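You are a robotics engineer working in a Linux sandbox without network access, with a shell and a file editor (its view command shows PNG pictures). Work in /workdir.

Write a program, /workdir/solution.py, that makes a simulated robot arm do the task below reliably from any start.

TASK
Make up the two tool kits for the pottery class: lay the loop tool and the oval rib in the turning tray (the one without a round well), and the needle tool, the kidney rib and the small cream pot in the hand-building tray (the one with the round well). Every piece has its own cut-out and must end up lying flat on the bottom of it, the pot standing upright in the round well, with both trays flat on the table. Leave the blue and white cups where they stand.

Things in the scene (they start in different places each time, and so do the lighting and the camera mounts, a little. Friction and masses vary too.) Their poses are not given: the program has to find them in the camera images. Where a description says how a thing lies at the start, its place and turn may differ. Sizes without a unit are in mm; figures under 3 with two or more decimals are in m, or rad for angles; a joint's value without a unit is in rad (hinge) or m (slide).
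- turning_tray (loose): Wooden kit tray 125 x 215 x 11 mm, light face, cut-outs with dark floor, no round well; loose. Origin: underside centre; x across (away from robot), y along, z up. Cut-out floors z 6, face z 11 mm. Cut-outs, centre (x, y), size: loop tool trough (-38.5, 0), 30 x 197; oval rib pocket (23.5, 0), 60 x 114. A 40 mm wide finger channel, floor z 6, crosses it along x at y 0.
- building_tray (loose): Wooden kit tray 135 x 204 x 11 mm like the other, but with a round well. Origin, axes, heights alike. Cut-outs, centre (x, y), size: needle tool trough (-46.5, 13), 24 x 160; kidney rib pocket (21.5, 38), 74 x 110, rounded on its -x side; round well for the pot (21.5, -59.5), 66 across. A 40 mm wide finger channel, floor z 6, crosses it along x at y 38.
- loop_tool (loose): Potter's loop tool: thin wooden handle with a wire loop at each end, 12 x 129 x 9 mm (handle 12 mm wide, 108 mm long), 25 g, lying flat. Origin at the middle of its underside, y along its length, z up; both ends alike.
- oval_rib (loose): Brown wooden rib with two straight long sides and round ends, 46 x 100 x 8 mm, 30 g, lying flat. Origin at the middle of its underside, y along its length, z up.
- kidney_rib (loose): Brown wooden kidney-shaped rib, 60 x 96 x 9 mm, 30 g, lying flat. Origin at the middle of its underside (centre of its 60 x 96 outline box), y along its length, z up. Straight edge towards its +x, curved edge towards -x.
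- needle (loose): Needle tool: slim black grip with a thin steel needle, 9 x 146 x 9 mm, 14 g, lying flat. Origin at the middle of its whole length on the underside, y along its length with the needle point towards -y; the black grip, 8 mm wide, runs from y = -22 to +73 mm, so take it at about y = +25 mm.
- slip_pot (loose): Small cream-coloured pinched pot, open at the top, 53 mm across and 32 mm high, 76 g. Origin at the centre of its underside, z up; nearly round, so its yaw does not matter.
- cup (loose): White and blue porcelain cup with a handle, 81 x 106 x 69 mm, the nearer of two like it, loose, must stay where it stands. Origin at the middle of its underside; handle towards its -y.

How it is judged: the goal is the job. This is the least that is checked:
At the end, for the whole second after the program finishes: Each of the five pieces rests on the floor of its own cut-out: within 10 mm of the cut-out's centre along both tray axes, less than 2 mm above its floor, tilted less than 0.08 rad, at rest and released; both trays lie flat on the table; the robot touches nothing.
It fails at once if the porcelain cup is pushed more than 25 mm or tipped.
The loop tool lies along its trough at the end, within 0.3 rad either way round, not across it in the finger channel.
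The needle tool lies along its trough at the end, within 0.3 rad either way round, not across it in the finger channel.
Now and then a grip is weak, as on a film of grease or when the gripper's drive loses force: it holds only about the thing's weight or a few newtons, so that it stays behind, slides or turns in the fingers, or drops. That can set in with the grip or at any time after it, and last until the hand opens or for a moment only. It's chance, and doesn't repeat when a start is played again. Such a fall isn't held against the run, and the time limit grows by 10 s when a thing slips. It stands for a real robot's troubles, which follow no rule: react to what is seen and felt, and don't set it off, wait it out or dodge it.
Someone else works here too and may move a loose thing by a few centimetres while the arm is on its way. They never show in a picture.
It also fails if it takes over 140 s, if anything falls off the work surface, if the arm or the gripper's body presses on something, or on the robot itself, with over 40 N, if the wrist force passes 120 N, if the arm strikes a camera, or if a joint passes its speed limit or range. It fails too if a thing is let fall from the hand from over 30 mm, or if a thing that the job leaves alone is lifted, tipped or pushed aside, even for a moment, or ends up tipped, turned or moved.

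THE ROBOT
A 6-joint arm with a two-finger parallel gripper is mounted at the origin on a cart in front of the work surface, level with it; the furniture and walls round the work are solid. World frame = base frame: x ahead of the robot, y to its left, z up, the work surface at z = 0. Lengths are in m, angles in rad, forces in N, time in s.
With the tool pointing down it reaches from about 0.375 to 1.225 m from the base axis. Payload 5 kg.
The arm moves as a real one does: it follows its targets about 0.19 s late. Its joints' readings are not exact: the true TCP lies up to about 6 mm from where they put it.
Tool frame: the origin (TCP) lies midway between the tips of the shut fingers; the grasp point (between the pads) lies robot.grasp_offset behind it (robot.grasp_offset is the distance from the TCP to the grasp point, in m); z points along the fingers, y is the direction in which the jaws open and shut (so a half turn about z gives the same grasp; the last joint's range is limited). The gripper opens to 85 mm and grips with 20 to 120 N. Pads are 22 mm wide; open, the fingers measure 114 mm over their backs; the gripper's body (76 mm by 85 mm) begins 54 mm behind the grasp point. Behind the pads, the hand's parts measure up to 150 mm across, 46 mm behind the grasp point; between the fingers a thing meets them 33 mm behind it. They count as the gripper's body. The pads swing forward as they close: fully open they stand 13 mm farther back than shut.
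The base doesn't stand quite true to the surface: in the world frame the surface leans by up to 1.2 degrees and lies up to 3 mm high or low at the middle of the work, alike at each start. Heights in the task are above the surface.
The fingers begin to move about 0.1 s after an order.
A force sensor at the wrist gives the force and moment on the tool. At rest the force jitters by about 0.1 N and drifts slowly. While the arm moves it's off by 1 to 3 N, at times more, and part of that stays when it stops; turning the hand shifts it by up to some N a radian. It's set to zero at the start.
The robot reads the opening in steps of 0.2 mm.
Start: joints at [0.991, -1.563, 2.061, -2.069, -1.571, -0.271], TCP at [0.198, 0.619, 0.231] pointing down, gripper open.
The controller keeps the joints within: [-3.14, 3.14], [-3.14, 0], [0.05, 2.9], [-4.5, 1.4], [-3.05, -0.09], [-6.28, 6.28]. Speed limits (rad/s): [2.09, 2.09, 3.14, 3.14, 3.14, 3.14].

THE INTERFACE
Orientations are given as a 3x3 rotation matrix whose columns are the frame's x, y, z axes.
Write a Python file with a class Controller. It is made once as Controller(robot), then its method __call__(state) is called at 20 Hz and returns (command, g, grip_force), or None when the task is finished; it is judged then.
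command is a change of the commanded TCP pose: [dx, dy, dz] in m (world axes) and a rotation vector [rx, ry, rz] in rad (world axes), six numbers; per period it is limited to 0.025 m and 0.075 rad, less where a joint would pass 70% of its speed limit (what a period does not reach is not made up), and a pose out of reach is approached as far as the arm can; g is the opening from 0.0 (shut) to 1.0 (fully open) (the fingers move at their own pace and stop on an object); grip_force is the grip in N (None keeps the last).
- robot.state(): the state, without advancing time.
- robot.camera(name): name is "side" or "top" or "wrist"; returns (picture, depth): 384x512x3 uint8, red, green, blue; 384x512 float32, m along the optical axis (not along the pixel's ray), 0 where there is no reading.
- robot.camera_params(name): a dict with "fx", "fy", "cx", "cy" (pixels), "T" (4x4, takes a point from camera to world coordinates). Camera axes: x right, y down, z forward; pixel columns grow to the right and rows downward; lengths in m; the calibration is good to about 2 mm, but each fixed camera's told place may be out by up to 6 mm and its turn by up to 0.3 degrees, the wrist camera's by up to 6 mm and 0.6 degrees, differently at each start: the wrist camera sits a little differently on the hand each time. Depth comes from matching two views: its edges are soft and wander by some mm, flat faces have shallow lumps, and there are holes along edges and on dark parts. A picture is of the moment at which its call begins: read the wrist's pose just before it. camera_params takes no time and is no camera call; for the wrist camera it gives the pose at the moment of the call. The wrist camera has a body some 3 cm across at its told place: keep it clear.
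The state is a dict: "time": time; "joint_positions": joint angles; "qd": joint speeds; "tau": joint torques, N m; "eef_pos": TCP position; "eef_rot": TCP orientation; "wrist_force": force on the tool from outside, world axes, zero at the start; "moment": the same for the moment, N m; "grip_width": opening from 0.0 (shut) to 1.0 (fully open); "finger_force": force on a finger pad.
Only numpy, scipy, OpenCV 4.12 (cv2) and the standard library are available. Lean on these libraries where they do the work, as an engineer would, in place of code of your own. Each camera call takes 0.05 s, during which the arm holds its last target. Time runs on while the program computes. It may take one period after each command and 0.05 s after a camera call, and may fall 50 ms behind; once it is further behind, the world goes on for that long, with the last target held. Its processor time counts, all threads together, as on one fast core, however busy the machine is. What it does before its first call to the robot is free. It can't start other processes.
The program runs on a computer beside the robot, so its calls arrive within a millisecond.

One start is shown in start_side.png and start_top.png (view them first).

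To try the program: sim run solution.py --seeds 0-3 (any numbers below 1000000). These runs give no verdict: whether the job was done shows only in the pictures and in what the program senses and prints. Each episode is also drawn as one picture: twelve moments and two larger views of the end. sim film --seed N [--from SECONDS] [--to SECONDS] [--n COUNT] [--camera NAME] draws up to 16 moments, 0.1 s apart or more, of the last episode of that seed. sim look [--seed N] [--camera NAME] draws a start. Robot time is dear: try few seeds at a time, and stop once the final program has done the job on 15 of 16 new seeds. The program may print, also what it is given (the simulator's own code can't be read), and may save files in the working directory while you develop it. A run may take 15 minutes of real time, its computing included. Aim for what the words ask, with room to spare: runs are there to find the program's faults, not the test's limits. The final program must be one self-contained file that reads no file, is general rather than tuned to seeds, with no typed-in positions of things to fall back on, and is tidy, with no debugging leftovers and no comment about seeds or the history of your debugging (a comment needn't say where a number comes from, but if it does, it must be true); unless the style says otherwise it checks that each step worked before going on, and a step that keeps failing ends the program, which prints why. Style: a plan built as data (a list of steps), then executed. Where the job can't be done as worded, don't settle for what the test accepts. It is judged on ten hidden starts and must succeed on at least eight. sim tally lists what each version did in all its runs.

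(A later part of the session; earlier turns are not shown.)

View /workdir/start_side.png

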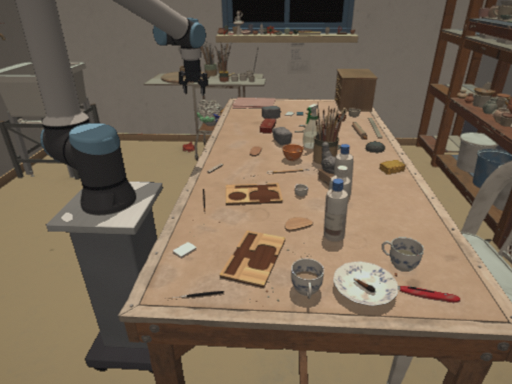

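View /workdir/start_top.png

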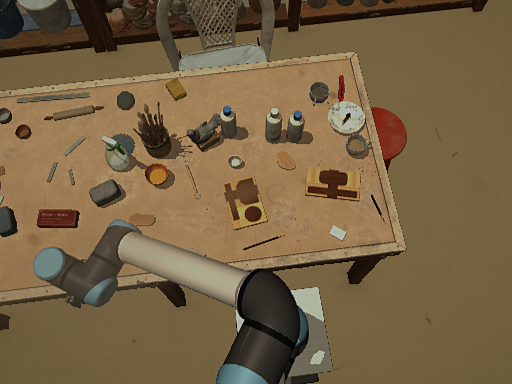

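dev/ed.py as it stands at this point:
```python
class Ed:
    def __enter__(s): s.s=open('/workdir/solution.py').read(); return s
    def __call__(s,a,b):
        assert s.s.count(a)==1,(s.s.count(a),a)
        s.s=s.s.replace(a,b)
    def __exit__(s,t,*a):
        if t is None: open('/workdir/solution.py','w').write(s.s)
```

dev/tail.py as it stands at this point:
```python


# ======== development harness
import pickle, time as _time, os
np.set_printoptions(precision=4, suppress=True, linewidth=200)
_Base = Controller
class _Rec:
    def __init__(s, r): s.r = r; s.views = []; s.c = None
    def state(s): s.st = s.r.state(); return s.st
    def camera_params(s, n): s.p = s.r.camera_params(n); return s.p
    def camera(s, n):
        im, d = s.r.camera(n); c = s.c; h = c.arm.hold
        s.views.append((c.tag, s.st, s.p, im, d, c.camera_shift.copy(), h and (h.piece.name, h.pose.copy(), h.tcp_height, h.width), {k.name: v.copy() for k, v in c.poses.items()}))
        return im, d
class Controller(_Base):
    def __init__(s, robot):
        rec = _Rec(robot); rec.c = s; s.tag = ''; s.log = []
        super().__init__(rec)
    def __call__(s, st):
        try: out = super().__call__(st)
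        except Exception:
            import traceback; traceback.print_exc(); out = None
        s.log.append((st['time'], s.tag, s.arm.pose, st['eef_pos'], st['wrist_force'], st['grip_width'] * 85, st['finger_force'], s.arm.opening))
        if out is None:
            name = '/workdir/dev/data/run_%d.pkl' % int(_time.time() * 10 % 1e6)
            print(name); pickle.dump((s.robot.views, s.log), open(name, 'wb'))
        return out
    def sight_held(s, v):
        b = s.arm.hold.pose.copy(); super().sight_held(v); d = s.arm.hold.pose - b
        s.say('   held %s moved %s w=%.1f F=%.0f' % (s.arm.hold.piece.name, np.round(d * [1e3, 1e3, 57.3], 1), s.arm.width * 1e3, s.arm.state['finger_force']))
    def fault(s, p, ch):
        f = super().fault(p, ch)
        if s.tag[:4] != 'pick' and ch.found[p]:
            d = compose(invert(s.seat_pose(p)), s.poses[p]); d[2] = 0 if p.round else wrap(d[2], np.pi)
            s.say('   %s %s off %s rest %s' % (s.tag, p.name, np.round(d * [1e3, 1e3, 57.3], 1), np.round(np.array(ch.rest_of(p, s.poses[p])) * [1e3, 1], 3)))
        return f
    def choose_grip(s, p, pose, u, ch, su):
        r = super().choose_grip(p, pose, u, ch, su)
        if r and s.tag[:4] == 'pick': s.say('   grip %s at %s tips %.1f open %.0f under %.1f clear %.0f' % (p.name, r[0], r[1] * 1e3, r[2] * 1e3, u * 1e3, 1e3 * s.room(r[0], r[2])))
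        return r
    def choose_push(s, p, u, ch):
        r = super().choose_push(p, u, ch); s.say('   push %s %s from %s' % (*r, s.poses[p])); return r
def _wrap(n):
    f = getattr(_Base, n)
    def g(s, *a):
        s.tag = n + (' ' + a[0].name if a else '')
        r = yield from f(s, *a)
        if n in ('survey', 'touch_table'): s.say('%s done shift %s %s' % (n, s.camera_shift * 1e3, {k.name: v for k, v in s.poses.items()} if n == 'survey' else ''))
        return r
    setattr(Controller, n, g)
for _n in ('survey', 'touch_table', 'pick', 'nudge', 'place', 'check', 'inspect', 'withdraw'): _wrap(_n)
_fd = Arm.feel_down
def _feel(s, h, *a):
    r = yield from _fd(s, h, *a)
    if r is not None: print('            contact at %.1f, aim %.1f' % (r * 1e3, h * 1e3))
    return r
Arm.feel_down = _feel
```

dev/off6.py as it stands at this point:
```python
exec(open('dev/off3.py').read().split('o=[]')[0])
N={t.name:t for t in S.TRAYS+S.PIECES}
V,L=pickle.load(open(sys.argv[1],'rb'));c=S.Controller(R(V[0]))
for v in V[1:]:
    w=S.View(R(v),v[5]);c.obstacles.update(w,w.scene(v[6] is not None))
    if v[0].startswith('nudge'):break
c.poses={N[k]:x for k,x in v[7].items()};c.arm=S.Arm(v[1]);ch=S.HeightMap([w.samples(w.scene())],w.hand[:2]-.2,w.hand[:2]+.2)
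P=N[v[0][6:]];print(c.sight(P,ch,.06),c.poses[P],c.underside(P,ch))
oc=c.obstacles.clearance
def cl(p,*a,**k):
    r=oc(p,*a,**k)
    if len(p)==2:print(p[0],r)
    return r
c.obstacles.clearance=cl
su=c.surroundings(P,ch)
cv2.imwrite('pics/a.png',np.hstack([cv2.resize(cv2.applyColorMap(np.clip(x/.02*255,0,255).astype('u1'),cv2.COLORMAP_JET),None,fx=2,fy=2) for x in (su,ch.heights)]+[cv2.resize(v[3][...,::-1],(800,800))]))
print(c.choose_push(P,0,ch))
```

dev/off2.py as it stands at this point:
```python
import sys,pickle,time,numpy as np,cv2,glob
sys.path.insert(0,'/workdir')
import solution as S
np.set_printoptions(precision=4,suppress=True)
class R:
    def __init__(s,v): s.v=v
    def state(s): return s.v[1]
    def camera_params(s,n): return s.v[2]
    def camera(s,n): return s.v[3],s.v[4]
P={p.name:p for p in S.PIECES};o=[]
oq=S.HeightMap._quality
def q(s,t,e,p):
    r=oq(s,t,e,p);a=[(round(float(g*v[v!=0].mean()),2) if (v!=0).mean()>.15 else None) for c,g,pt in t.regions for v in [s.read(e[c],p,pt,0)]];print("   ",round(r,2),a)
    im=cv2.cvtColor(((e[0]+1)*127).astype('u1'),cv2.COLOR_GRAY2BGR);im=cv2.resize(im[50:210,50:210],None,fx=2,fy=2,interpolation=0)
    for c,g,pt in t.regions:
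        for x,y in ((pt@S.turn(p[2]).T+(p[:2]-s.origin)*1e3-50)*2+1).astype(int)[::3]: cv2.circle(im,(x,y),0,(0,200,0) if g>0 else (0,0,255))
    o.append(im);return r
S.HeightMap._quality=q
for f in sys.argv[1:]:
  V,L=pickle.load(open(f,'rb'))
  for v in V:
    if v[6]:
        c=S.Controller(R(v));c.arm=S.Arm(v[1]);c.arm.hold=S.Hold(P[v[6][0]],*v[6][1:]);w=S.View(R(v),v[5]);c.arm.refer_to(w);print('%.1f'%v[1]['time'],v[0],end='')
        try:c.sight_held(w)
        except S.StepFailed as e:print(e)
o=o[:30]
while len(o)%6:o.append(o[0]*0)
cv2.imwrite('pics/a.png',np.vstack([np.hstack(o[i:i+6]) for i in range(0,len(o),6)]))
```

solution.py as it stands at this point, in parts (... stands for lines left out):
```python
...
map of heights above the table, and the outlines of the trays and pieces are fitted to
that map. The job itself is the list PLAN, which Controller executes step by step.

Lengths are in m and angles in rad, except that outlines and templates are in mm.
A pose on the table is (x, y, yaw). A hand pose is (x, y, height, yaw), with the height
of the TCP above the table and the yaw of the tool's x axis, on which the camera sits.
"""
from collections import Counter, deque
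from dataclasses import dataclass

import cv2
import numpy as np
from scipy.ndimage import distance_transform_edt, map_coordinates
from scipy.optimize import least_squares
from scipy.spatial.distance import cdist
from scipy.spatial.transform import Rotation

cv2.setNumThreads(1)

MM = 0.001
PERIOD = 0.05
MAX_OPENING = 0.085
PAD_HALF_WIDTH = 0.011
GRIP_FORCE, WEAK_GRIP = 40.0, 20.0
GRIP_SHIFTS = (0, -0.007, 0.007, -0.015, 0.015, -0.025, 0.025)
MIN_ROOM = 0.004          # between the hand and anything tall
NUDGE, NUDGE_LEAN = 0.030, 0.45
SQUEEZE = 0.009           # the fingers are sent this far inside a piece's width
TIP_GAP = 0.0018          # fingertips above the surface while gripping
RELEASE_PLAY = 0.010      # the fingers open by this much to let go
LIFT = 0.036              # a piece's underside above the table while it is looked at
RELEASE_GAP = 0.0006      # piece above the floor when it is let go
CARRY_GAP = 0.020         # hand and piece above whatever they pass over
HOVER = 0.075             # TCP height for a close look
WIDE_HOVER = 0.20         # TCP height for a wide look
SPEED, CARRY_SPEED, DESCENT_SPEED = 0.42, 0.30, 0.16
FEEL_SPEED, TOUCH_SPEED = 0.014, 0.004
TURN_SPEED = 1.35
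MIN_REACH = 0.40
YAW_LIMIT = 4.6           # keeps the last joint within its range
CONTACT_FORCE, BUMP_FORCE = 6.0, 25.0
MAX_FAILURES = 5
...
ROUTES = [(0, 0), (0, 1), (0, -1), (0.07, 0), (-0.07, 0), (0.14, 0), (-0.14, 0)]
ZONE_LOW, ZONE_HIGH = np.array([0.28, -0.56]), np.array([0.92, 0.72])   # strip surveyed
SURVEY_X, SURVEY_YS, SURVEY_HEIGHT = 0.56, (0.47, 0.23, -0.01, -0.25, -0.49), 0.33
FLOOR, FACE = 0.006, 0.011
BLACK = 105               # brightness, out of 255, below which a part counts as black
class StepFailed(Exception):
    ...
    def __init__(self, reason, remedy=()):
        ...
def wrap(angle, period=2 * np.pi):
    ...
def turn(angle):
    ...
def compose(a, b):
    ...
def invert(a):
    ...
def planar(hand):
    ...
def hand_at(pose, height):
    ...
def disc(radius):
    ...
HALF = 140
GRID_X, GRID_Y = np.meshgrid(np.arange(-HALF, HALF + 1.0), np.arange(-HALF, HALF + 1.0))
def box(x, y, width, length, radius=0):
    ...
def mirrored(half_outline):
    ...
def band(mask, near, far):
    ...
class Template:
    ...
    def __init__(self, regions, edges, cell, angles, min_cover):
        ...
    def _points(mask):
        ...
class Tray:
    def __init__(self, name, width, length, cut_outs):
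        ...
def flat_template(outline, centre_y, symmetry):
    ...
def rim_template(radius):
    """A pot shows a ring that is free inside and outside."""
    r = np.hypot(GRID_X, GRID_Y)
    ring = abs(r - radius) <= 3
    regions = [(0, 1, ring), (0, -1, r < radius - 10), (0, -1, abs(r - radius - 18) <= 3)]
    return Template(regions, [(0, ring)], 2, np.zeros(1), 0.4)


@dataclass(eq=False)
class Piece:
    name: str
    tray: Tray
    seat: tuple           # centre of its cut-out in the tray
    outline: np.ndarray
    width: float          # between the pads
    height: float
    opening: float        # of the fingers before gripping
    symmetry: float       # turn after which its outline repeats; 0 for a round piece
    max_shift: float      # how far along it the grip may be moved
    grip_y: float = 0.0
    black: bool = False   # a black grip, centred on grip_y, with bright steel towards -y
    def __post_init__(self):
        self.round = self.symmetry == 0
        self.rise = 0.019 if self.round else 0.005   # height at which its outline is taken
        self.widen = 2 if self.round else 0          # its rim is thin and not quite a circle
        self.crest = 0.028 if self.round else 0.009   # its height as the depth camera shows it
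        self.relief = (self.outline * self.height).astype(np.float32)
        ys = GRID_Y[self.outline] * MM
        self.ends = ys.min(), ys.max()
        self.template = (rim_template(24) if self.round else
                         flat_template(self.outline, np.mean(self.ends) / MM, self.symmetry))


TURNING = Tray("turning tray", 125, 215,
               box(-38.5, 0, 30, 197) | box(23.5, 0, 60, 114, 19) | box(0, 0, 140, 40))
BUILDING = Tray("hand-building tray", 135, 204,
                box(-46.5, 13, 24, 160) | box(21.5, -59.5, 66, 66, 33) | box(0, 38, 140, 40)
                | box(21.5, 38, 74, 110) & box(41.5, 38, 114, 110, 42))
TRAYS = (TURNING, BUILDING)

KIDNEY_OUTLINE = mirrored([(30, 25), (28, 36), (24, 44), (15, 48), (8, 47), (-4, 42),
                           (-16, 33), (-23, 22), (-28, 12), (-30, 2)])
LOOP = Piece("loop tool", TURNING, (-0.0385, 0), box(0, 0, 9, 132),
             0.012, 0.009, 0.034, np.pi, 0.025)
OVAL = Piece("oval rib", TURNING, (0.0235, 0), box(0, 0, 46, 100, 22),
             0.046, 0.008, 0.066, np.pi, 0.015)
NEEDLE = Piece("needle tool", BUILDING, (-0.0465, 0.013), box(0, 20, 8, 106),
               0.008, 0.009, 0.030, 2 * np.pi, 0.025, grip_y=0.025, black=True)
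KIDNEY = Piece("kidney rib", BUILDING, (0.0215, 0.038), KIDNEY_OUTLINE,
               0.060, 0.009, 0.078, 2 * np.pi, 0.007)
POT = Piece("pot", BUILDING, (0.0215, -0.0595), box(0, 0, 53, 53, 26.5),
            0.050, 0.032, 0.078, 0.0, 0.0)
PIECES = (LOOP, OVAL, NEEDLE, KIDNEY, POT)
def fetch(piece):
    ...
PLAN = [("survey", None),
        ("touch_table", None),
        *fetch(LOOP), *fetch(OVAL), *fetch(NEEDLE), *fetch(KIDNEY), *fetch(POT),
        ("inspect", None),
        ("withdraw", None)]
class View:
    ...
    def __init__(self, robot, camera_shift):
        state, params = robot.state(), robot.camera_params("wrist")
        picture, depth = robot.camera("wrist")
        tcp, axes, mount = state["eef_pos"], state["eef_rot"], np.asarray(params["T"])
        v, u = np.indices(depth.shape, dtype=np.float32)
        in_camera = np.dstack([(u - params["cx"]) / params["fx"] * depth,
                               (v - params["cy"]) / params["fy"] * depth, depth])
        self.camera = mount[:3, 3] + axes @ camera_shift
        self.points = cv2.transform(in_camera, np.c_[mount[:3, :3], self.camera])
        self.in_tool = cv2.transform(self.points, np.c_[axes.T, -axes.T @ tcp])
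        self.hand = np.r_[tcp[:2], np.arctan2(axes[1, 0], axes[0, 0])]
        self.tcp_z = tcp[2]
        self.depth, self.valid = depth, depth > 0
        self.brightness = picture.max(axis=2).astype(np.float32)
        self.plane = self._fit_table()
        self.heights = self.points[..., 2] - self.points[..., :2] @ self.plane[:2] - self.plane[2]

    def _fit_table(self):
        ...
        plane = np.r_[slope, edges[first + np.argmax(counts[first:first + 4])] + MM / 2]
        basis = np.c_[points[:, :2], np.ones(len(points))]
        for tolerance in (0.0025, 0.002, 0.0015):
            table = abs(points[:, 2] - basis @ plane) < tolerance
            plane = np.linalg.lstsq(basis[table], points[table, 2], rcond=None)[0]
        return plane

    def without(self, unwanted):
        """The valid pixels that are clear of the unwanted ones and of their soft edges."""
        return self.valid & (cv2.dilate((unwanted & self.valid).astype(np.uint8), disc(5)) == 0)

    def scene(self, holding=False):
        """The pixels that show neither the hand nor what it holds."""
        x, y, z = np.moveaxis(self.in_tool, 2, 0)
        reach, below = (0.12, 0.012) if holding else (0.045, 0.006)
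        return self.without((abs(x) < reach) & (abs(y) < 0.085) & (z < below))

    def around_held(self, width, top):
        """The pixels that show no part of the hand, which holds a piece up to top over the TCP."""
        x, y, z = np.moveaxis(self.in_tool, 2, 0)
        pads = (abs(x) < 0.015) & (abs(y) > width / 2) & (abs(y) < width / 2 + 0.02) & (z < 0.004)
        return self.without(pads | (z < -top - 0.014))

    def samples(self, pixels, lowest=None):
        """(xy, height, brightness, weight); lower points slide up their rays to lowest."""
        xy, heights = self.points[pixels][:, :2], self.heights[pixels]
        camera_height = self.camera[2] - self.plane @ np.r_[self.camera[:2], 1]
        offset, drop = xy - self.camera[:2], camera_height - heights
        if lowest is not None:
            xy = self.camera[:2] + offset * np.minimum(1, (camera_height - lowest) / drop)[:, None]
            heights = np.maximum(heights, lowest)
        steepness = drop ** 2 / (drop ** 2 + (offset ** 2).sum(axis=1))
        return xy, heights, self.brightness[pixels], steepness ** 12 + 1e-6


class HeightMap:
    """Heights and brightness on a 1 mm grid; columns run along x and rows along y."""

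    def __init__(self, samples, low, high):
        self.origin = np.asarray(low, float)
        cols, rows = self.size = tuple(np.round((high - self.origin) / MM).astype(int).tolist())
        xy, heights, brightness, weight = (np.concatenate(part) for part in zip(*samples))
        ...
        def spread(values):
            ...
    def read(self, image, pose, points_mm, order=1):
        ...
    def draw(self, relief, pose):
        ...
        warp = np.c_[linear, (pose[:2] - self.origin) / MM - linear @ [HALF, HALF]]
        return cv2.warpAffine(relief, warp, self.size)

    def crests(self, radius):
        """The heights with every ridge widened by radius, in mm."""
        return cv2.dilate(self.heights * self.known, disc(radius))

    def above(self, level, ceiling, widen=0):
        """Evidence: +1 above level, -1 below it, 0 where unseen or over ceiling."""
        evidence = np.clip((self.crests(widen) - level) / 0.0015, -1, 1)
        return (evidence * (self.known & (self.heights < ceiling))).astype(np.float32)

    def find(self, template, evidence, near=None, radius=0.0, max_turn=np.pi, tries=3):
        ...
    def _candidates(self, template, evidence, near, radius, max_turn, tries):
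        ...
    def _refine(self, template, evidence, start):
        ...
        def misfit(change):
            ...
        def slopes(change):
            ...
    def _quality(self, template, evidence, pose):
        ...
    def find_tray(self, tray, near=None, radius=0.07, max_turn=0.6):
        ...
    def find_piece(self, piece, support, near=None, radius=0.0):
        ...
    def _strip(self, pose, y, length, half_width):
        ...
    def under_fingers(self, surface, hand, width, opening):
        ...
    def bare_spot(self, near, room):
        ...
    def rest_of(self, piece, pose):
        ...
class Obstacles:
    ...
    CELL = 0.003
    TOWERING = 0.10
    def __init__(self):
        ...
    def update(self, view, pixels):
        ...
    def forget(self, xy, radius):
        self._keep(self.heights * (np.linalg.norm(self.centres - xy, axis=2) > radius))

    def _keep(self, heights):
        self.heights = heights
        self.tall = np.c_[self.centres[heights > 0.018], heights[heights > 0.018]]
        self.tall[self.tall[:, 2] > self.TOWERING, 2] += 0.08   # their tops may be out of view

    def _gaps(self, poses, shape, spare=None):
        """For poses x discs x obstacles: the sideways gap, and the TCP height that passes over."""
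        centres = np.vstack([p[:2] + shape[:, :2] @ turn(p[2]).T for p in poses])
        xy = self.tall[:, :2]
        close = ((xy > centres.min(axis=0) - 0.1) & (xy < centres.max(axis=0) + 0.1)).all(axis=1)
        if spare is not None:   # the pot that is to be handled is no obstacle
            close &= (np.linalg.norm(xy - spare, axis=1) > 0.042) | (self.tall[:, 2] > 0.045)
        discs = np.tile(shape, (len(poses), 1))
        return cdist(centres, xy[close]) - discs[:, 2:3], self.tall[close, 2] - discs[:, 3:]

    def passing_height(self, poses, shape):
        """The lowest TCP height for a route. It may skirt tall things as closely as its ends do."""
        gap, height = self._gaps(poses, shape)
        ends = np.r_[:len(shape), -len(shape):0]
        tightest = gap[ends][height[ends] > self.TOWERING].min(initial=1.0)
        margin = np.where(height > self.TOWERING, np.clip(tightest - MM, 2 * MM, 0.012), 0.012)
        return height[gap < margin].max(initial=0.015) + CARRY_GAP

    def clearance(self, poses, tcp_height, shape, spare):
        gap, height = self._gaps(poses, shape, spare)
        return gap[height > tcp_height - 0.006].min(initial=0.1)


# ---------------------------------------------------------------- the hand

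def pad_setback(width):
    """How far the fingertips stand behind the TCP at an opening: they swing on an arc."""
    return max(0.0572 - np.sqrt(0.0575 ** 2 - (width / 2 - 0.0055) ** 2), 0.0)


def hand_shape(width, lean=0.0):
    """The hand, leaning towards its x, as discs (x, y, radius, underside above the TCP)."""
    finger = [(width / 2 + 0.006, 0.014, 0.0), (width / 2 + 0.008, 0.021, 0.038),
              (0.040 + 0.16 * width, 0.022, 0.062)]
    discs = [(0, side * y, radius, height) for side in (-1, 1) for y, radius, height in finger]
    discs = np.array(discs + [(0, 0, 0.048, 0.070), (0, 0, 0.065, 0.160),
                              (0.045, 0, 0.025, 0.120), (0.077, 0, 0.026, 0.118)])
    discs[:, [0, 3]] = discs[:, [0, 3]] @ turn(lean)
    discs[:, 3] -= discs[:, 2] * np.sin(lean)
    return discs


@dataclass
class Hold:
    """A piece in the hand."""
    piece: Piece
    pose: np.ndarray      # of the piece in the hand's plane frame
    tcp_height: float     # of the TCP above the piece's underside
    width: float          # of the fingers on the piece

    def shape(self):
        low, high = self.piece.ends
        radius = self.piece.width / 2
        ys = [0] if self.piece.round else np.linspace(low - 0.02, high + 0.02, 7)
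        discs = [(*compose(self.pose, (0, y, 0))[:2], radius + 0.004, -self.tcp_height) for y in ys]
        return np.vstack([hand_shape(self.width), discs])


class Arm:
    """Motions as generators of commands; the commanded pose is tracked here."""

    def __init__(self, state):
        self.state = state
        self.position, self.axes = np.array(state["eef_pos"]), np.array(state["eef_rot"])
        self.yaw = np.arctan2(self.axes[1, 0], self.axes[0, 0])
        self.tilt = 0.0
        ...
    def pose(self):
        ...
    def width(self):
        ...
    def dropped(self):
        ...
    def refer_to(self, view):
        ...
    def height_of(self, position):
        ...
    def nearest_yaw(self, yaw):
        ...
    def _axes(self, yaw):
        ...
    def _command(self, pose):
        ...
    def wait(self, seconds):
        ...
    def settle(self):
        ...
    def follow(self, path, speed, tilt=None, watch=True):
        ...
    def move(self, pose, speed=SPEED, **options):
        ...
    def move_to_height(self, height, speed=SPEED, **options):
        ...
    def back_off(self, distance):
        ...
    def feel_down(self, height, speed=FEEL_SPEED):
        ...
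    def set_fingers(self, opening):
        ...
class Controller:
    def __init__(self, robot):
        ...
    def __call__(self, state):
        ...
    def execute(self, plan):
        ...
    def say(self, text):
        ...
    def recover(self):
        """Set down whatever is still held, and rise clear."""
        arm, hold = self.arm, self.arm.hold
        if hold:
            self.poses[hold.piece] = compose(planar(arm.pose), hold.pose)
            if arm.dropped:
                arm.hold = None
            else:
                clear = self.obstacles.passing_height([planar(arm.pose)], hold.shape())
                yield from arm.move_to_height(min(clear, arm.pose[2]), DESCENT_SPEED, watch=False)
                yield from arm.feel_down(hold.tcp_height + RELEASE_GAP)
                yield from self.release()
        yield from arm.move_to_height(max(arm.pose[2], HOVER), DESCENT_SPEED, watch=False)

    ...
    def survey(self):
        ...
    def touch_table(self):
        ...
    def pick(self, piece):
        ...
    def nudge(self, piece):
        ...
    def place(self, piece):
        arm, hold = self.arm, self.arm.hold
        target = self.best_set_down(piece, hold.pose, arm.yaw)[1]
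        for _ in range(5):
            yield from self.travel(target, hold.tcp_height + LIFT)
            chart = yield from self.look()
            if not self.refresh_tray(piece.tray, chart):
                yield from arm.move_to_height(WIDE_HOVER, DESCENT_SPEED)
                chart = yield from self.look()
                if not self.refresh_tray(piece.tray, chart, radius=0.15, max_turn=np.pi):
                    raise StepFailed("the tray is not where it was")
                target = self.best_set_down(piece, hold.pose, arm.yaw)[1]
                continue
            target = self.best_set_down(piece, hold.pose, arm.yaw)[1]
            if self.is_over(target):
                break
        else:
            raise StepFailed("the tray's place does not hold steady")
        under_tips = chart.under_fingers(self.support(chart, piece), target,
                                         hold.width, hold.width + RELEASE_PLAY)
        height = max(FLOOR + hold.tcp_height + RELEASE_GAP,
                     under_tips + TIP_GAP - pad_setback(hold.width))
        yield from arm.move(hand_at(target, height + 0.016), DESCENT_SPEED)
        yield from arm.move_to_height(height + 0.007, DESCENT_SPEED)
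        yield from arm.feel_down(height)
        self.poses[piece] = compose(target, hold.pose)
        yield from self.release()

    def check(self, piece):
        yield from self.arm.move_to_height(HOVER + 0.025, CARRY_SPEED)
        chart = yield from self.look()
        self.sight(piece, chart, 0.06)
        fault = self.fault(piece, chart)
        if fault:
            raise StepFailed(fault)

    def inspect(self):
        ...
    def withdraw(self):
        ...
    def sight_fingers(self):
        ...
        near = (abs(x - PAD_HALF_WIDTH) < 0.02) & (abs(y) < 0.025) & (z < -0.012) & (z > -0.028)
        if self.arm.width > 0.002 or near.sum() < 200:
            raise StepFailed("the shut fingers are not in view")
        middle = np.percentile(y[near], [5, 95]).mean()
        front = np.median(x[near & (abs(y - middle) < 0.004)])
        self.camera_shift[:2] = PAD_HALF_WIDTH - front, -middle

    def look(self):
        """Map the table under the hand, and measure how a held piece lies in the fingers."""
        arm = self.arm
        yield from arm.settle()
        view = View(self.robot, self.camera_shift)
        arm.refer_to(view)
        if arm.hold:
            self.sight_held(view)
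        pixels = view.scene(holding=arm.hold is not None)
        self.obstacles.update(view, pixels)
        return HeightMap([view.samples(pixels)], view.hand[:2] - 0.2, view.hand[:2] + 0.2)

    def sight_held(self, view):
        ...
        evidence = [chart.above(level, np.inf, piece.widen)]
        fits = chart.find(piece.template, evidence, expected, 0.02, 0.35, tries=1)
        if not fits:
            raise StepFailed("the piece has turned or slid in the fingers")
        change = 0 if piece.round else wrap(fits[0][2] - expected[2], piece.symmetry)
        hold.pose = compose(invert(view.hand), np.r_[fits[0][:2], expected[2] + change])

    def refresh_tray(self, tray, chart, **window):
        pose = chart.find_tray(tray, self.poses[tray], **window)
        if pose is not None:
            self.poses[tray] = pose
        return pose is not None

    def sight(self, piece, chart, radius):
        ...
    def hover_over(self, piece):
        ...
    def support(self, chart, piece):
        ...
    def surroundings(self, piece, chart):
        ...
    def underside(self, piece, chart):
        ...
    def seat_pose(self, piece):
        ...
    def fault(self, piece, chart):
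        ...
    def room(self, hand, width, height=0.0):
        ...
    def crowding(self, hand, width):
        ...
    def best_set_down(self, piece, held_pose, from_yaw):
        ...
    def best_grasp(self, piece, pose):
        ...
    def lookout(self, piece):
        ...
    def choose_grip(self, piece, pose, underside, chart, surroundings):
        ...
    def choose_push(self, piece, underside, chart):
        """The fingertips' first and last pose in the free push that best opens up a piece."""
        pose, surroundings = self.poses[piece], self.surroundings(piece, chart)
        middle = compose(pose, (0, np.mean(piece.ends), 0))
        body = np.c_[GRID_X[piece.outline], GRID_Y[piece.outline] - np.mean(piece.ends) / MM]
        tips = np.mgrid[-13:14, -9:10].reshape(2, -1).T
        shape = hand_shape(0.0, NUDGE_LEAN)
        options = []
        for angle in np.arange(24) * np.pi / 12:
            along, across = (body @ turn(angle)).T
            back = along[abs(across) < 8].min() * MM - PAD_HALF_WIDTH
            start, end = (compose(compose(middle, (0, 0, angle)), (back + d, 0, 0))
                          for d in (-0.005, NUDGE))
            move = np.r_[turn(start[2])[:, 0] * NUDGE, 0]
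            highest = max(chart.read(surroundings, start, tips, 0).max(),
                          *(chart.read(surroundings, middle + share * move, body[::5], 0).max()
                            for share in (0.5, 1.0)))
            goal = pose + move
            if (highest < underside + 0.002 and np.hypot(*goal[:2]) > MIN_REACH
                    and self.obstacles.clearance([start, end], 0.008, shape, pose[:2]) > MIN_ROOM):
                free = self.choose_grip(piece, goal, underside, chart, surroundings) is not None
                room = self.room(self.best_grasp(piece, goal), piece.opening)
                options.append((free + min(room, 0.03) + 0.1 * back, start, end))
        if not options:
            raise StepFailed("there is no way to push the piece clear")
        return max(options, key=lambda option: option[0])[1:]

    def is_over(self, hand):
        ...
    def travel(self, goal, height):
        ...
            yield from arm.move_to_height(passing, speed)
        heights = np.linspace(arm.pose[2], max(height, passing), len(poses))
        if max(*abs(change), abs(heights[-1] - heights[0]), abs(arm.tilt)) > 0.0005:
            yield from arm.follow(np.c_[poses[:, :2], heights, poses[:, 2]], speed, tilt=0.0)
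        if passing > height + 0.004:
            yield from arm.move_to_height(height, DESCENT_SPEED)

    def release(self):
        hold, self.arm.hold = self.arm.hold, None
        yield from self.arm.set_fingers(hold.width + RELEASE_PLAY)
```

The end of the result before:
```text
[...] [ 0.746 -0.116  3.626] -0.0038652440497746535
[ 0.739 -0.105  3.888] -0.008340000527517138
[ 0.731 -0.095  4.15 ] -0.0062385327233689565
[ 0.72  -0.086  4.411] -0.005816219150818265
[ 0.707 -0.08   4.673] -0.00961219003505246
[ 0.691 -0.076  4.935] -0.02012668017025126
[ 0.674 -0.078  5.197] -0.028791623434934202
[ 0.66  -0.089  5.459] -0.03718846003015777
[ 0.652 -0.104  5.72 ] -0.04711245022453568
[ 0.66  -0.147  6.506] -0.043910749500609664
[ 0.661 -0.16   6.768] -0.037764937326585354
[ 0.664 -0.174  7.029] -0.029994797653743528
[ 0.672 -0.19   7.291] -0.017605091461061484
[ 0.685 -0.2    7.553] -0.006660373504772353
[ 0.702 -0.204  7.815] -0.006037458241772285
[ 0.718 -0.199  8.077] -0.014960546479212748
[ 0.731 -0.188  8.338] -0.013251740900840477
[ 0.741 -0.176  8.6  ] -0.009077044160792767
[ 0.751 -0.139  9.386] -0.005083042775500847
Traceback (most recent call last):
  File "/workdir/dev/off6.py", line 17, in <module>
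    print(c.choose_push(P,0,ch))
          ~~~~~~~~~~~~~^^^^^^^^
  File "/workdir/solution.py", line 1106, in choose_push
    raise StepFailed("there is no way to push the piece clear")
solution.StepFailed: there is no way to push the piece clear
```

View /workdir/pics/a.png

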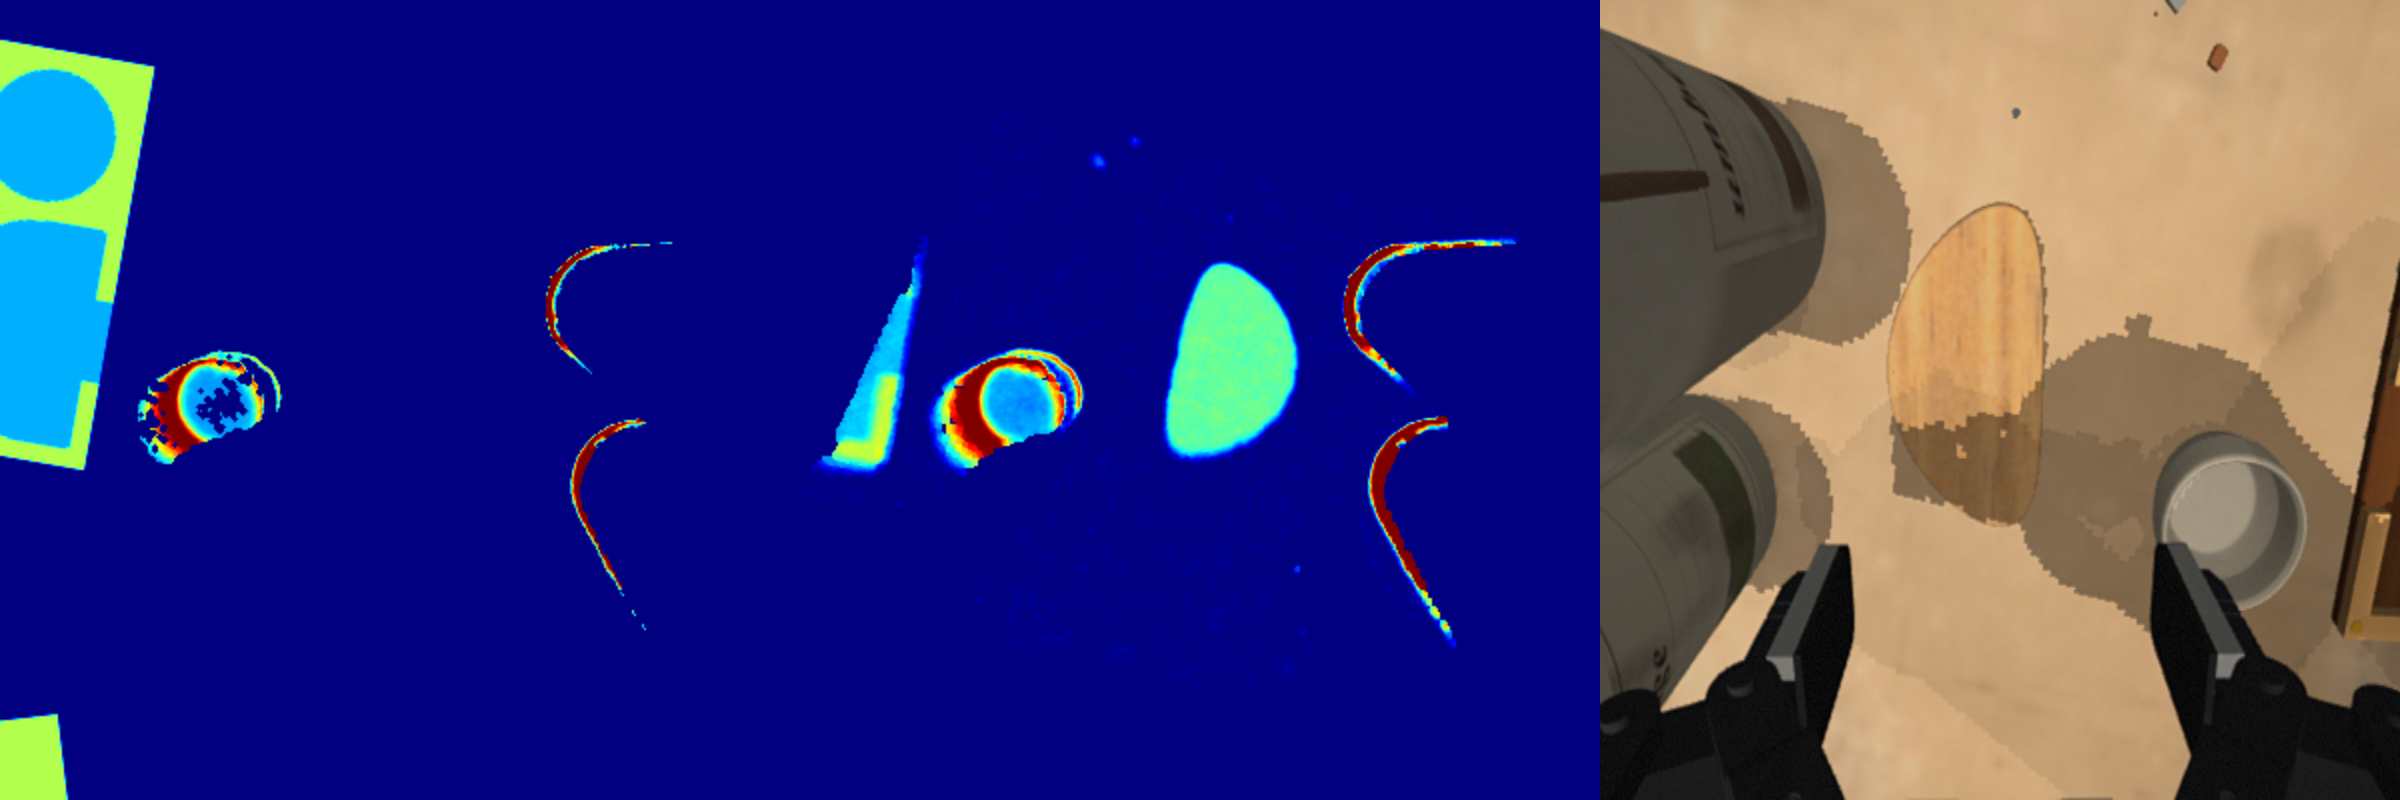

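```bash
cd /workdir/dev; python3 - <<'E'
from ed import Ed
with Ed() as r:
    def cut(a,b,new):
        s=r.s;assert s.count(a)==1,a;i=s.index(a);j=s.index(b,i);r.s=s[:i]+new+s[j:]
    r('from scipy.spatial.distance import cdist\n','')
    r('from scipy.spatial.transform import Rotation\n','from scipy.spatial.transform import Rotation\nfrom scipy.stats import siegelslopes\n')
    cut('    def without(self','class HeightMap','''    def scene(self, holding=False):
        """The pixels that are clear of the hand, of what it holds and of their soft edges."""
        x, y, z = np.moveaxis(self.in_tool, 2, 0)
        reach, below = (0.12, 0.012) if holding else (0.045, 0.006)
        hand = self.valid & (abs(x) < reach) & (abs(y) < 0.085) & (z < below)
        return self.valid & (cv2.dilate(hand.astype(np.uint8), disc(5)) == 0)

    def samples(self, pixels):
        """(xy, height, brightness, weight), weighted in favour of what is seen from above."""
        points = self.points[pixels]
        rays = (points - self.camera) ** 2
        steepness = rays[:, 2] / rays.sum(axis=1)
        return points[:, :2], self.heights[pixels], self.brightness[pixels], steepness ** 12 + 1e-6

    def profile(self):
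        """(x, height above the TCP) of the points in the plane midway between the fingers."""
        x, _, z = self.in_tool[self.valid & (abs(self.in_tool[..., 1]) < 0.0015)].T
        return x, -z


''')
    r("        self.tcp_z = tcp[2]\n","")
    cut('    def _gaps(self','# ---------------------------------------------------------------- the hand','''    def _gaps(self, poses, shape, spare=None):
        """For poses x boxes x cells: the sideways gap, and the TCP height that passes over."""
        poses, xy = np.array(poses), self.tall[:, :2]
        close = ((xy > poses[:, :2].min(axis=0) - 0.2) & (xy < poses[:, :2].max(axis=0) + 0.2)).all(1)
        if spare is not None:   # a pot that is to be handled is no obstacle
            close &= (np.linalg.norm(xy - spare, axis=1) > 0.042) | (self.tall[:, 2] > 0.045)
        x, y = np.array([turn(-p[2]) @ (xy[close] - p[:2]).T for p in poses]).swapaxes(0, 1)
        centre, half_x, half_y, radius, underside = shape.T[:, :, None]
        dx, dy = abs(x[:, None] - centre) - half_x + radius, abs(y[:, None]) - half_y + radius
        gap = np.hypot(np.maximum(dx, 0), np.maximum(dy, 0)) + np.minimum(np.maximum(dx, dy), 0)
        return gap - radius, np.broadcast_to(self.tall[close, 2] - underside, gap.shape)

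    def passing_height(self, poses, shape):
        """The lowest TCP height for a route. It may skirt tall things as closely as its ends do."""
        gap, height = self._gaps(poses, shape)
        tightest = gap[[0, -1]][height[[0, -1]] > self.TOWERING].min(initial=1.0)
        margin = np.where(height > self.TOWERING, np.clip(tightest - MM, 2 * MM, 0.015), 0.015)
        return height[gap < margin].max(initial=0.015) + CARRY_GAP

    def clearance(self, poses, tcp_height, shape, spare):
        gap, height = self._gaps(poses, shape, spare)
        return gap[height > tcp_height - 0.004].min(initial=0.1)


''')
    cut('def hand_shape','@dataclass\nclass Hold','''def hand_shape(width, lean=0.0):
    """The hand, leaning towards its x, as rounded boxes.

    A box is (x of its centre, half size along x, along y, corner radius, underside above the TCP).
    """
    boxes = np.array([(0, 0.012, width / 2 + 0.0145, 0, 0),                 # fingers
                      (0, 0.020, width / 2 + 0.024, 0.008, 0.036),          # links
                      (0, 0.014, width / 2 + 0.033, 0, 0.048),
                      (0, 0.014, 0.064 + 0.13 * width, 0, 0.063),           # knuckles
                      (0, 0.038, 0.043, 0.015, 0.072),                      # body
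                      (0, 0.060, 0.060, 0.060, 0.160),                      # wrist
                      (0.065, 0.038, 0.026, 0.015, 0.118)])                 # camera
    boxes[:, [0, 4]] = boxes[:, [0, 4]] @ turn(lean)
    boxes[:, 4] -= boxes[:, 1] * np.sin(lean)
    return boxes


''')
    cut('    width: float          # of the fingers on','class Arm','''    width: float          # of the fingers on the piece
    pitch: float = 0.0    # by which the piece rises towards the hand's x

    def ends(self):
        """Where the piece begins and ends along the hand's x, midway between the fingers."""
        x, y = turn(self.pose[2]) @ self.piece.body.T * MM + self.pose[:2, None]
        x = x[abs(y - self.pose[1]) < 0.0015]
        return x.min(), x.max()

    def shape(self):
        rear, front = self.ends()
        half = (front - rear) / 2 + self.piece.overhang
        piece = ((front + rear) / 2, half, self.piece.width / 2 + 0.004, 0,
                 -self.tcp_height - abs(self.pitch) * half)
        return np.vstack([hand_shape(self.width), piece])


''')
    r('''    grip_y: float = 0.0
''','''    overhang: float = 0.005   # how far its ends may reach beyond the outline
    grip_y: float = 0.0
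''')
    r('np.pi, 0.025)\nOVAL','np.pi, 0.025, overhang=0.028)\nOVAL')
    r('0.025, grip_y','0.025, overhang=0.04, grip_y')
    r('''        ys = GRID_Y[self.outline] * MM
        self.ends = ys.min(), ys.max()
''','''        self.body = np.c_[GRID_X[self.outline], GRID_Y[self.outline]]
        self.ends = self.body[:, 1].min() * MM, self.body[:, 1].max() * MM
''')
    r('''np.c_[GRID_X[piece.outline], GRID_Y[piece.outline] - np.mean(piece.ends) / MM]''','''piece.body - (0, np.mean(piece.ends) / MM)''')
    r("MIN_ROOM = 0.004 ","MIN_ROOM = 0.003 ")
    cut('    def look(self)','    def refresh_tray','''    def look(self, check_hold=True):
        """Map the table under the hand, and measure how a held piece lies in the fingers."""
        arm = self.arm
        yield from arm.settle()
        view = View(self.robot, self.camera_shift)
        arm.refer_to(view)
        if arm.hold and check_hold:
            self.sight_held(view)
        pixels = view.scene(holding=arm.hold is not None)
        self.obstacles.update(view, pixels)
        return HeightMap([view.samples(pixels)], view.hand[:2] - 0.2, view.hand[:2] + 0.2)

    def sight_held(self, view):
        """The pads fix a piece but for sliding and pitching, which its profile shows."""
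        hold, piece = self.arm.hold, self.arm.hold.piece
        if self.arm.dropped:
            raise StepFailed("the piece slipped out of the fingers")
        rear, front = hold.ends()
        x, height = view.profile()
        height += hold.tcp_height - piece.crest
        near = (x > rear - 0.03) & (x < front + 0.03) & (abs(height) < 0.010 + 0.25 * abs(x))
        x, height = x[near], height[near]
        if piece.round:
            parts = [x < -0.008, x > 0.008]     # the two sides of the rim
        else:
            parts = [abs(x - at) < 0.002 for at in np.arange(rear + 0.008, front - 0.008, 0.004)]
        crests = np.array([(x[p][np.argmax(height[p])], np.percentile(height[p], 90))
                           for p in parts if p.sum() >= 3])
        if len(crests) < max(2, len(parts) / 3):
            raise StepFailed("the piece has turned or slid in the fingers")
        pitch, sag = siegelslopes(crests[:, 1], crests[:, 0])
        top = np.sort(x[abs(height - sag - pitch * x) < (0.009 if piece.round else 0.004)])
        if abs(pitch) > 0.3 or abs(sag) > (0.008 if piece.round else 0.005) or len(top) < 10:
            raise StepFailed("the piece has turned or slid in the fingers")
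        slide = top[-3] - front
        if abs(slide) > (0.006 if piece.round else 0.0035):
            hold.pose[0] += slide
        if not piece.round:
            hold.pitch = pitch if abs(pitch) > 0.03 else 0.0
            hold.tcp_height -= sag if abs(sag) > 0.0015 else 0.0

''')
    cut('        under_tips = chart.under_fingers','    def check','''        yield from self.set_down(target, FLOOR, chart, self.support(chart, piece))

''')
    r('''        yield from self.arm.move_to_height(HOVER + 0.025, CARRY_SPEED)
''','''        yield from self.arm.move_to_height(HOVER + 0.025, CARRY_SPEED, tilt=0.0)
''')
    cut('        if hold:\n            self.poses[hold','        yield from arm.move_to_height(max(arm.pose[2], HOVER)','''        if hold:
            here = planar(arm.pose)
            pose = self.poses[hold.piece] = compose(here, hold.pose)
            with suppress(StepFailed):
                if not arm.dropped:
                    chart = yield from self.look(check_hold=False)
                    support = self.support(chart, hold.piece)
                    floor = chart.read(support, pose, hold.piece.body, 0).max()
                    yield from self.set_down(here, floor, chart, support, unsure=0.02)
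            if arm.hold and not arm.dropped:
                yield from arm.feel_down(hold.tcp_height + RELEASE_GAP)
                yield from self.release()
            arm.hold = None
''')
    r('from collections import Counter, deque\n','from collections import Counter, deque\nfrom contextlib import suppress\n')
    r.s=r.s[:r.s.index('    def release(self)')]+'''    def set_down(self, hand, floor, chart, support, unsure=0.007):
        """Level the held piece, lower it to floor, the last stretch by feel, and let go.

        The fingertips stay above whatever they would meet on opening.
        """
        arm, hold = self.arm, self.arm.hold
        under_tips = chart.under_fingers(support, hand, hold.width, hold.width + RELEASE_PLAY)
        lowest = under_tips + TIP_GAP - pad_setback(hold.width) + PAD_HALF_WIDTH * abs(hold.pitch)
        height = max(floor + hold.tcp_height + RELEASE_GAP, lowest - 0.0005)
        yield from arm.move(hand_at(hand, height + unsure + 0.009), DESCENT_SPEED,
                            tilt=-np.arctan(hold.pitch))
        yield from arm.move_to_height(height + unsure, DESCENT_SPEED)
        yield from arm.feel_down(height)
        self.poses[hold.piece] = compose(hand, hold.pose)
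        yield from self.release()

    def release(self):
        arm = self.arm
        hold, arm.hold = arm.hold, None
        yield from arm.set_fingers(hold.width + RELEASE_PLAY)
        if arm.state["finger_force"] > CONTACT_FORCE:   # the fingers' backs have met a wall
            yield from arm.set_fingers((hold.width + arm.width) / 2)
'''
    r('''        arm.hold = Hold(piece, compose(invert(grasp), pose), arm.pose[2] - underside, width)
''','''        arm.hold = Hold(piece, compose(invert(grasp), pose), arm.pose[2] - underside, width)
''')
    r("    def above(self, level, ceiling, widen=0)","    def above(self, level, ceiling, widen=0)")
E
python3 - <<'E'
s=open('tail.py').read()
s=s.replace("w=%.1f F=%.0f' % (s.arm.hold.piece.name, np.round(d * [1e3, 1e3, 57.3], 1),","pitch %.2f th %.1f w=%.1f F=%.0f' % (s.arm.hold.piece.name, np.round(d[0] * 1e3, 1), s.arm.hold.pitch, s.arm.hold.tcp_height * 1e3,")
open('tail.py','w').write(s)
E
cd ..; cat > dev/off2.py <<'E'
exec(open('dev/off3.py').read().split('o=[]')[0])
P={p.name:p for p in S.PIECES}
def tr(f,e,a):
    if f.f_code.co_name!='sight_held':return None
    if e=='return':l=f.f_locals;print(' pitch %.3f sag %.1f slide %.1f'%(l.get('pitch',9),l.get('sag',9)*1e3,l.get('slide',9)*1e3),len(l['crests']),len(l['parts']))
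    return tr
for f in sys.argv[1:]:
  V,L=pickle.load(open(f,'rb'));first=None
  for v in V:
    if not v[6]: first=None
    else:
        first=first or v[6]
        c=S.Controller(R(v));c.arm=S.Arm(v[1]);c.arm.hold=S.Hold(P[first[0]],first[1].copy(),*first[2:]);w=S.View(R(v),v[5]);print('%.1f'%v[1]['time'],v[0],end='')
        sys.settrace(tr)
        try:c.sight_held(w)
        except S.StepFailed as e:print(e)
        sys.settrace(None)
E
python3 dev/off2.py dev/data/run_* dev/old/* | sort -k3,3 -s;  python3 dev/off6.py dev/data/run_160770.pkl
```

```text
19.8 pick loop tool
True [ 0.705 -0.137  3.364] 0.0
[ 0.749 -0.127  3.364] -0.0029855475980269178
[ 0.746 -0.116  3.626] -0.0038652440497746535
[ 0.739 -0.105  3.888] -0.008340000527517138
[ 0.731 -0.095  4.15 ] -0.0062385327233689565
[ 0.72  -0.086  4.411] -0.005816219150818265
[ 0.707 -0.08   4.673] -0.00961219003505246
[ 0.691 -0.076  4.935] -0.02012668017025126
[ 0.674 -0.078  5.197] -0.028791623434934202
[ 0.66  -0.089  5.459] -0.03718846003015777
[ 0.652 -0.104  5.72 ] -0.04711245022453568
[ 0.66  -0.147  6.506] -0.043910749500609664
[ 0.661 -0.16   6.768] -0.037764937326585354
[ 0.664 -0.174  7.029] -0.029994797653743528
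[ 0.672 -0.19   7.291] -0.017605091461061484
[ 0.685 -0.2    7.553] -0.006660373504772353
[ 0.702 -0.204  7.815] -0.006037458241772285
[ 0.718 -0.199  8.077] -0.014960546479212748
[ 0.731 -0.188  8.338] -0.013251740900840477
[ 0.741 -0.176  8.6  ] -0.009077044160792767
[ 0.751 -0.139  9.386] -0.005083042775500847
Traceback (most recent call last):
  File "<stdin>", line 189, in <module>
  File "/workdir/dev/ed.py", line 4, in __call__
    assert s.s.count(a)==1,(s.s.count(a),a)
           ^^^^^^^^^^^^^^^
AssertionError: (0, '        arm.hold = Hold(piece, compose(invert(grasp), pose), arm.pose[2] - underside, width)\n')
Traceback (most recent call last):
  File "/workdir/dev/off2.py", line 15, in <module>
    try:c.sight_held(w)
        ~~~~~~~~~~~~^^^
  File "/workdir/solution.py", line 945, in sight_held
    hold.pose = compose(invert(view.hand), np.r_[fits[0][:2], expected[2] + change])
    ^^^^^^^^^
  File "/workdir/dev/off2.py", line 5, in tr
    if e=='return':l=f.f_locals;print(' pitch %.3f sag %.1f slide %.1f'%(l.get('pitch',9),l.get('sag',9)*1e3,l.get('slide',9)*1e3),len(l['crests']),len(l['parts']))
                                                                                                                                       ~^^^^^^^^^^
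KeyError: "local variable ''crests'' is not defined"
Traceback (most recent call last):
  File "/workdir/dev/off6.py", line 17, in <module>
    print(c.choose_push(P,0,ch))
          ~~~~~~~~~~~~~^^^^^^^^
  File "/workdir/solution.py", line 1106, in choose_push
    raise StepFailed("there is no way to push the piece clear")
solution.StepFailed: there is no way to push the piece clear
```

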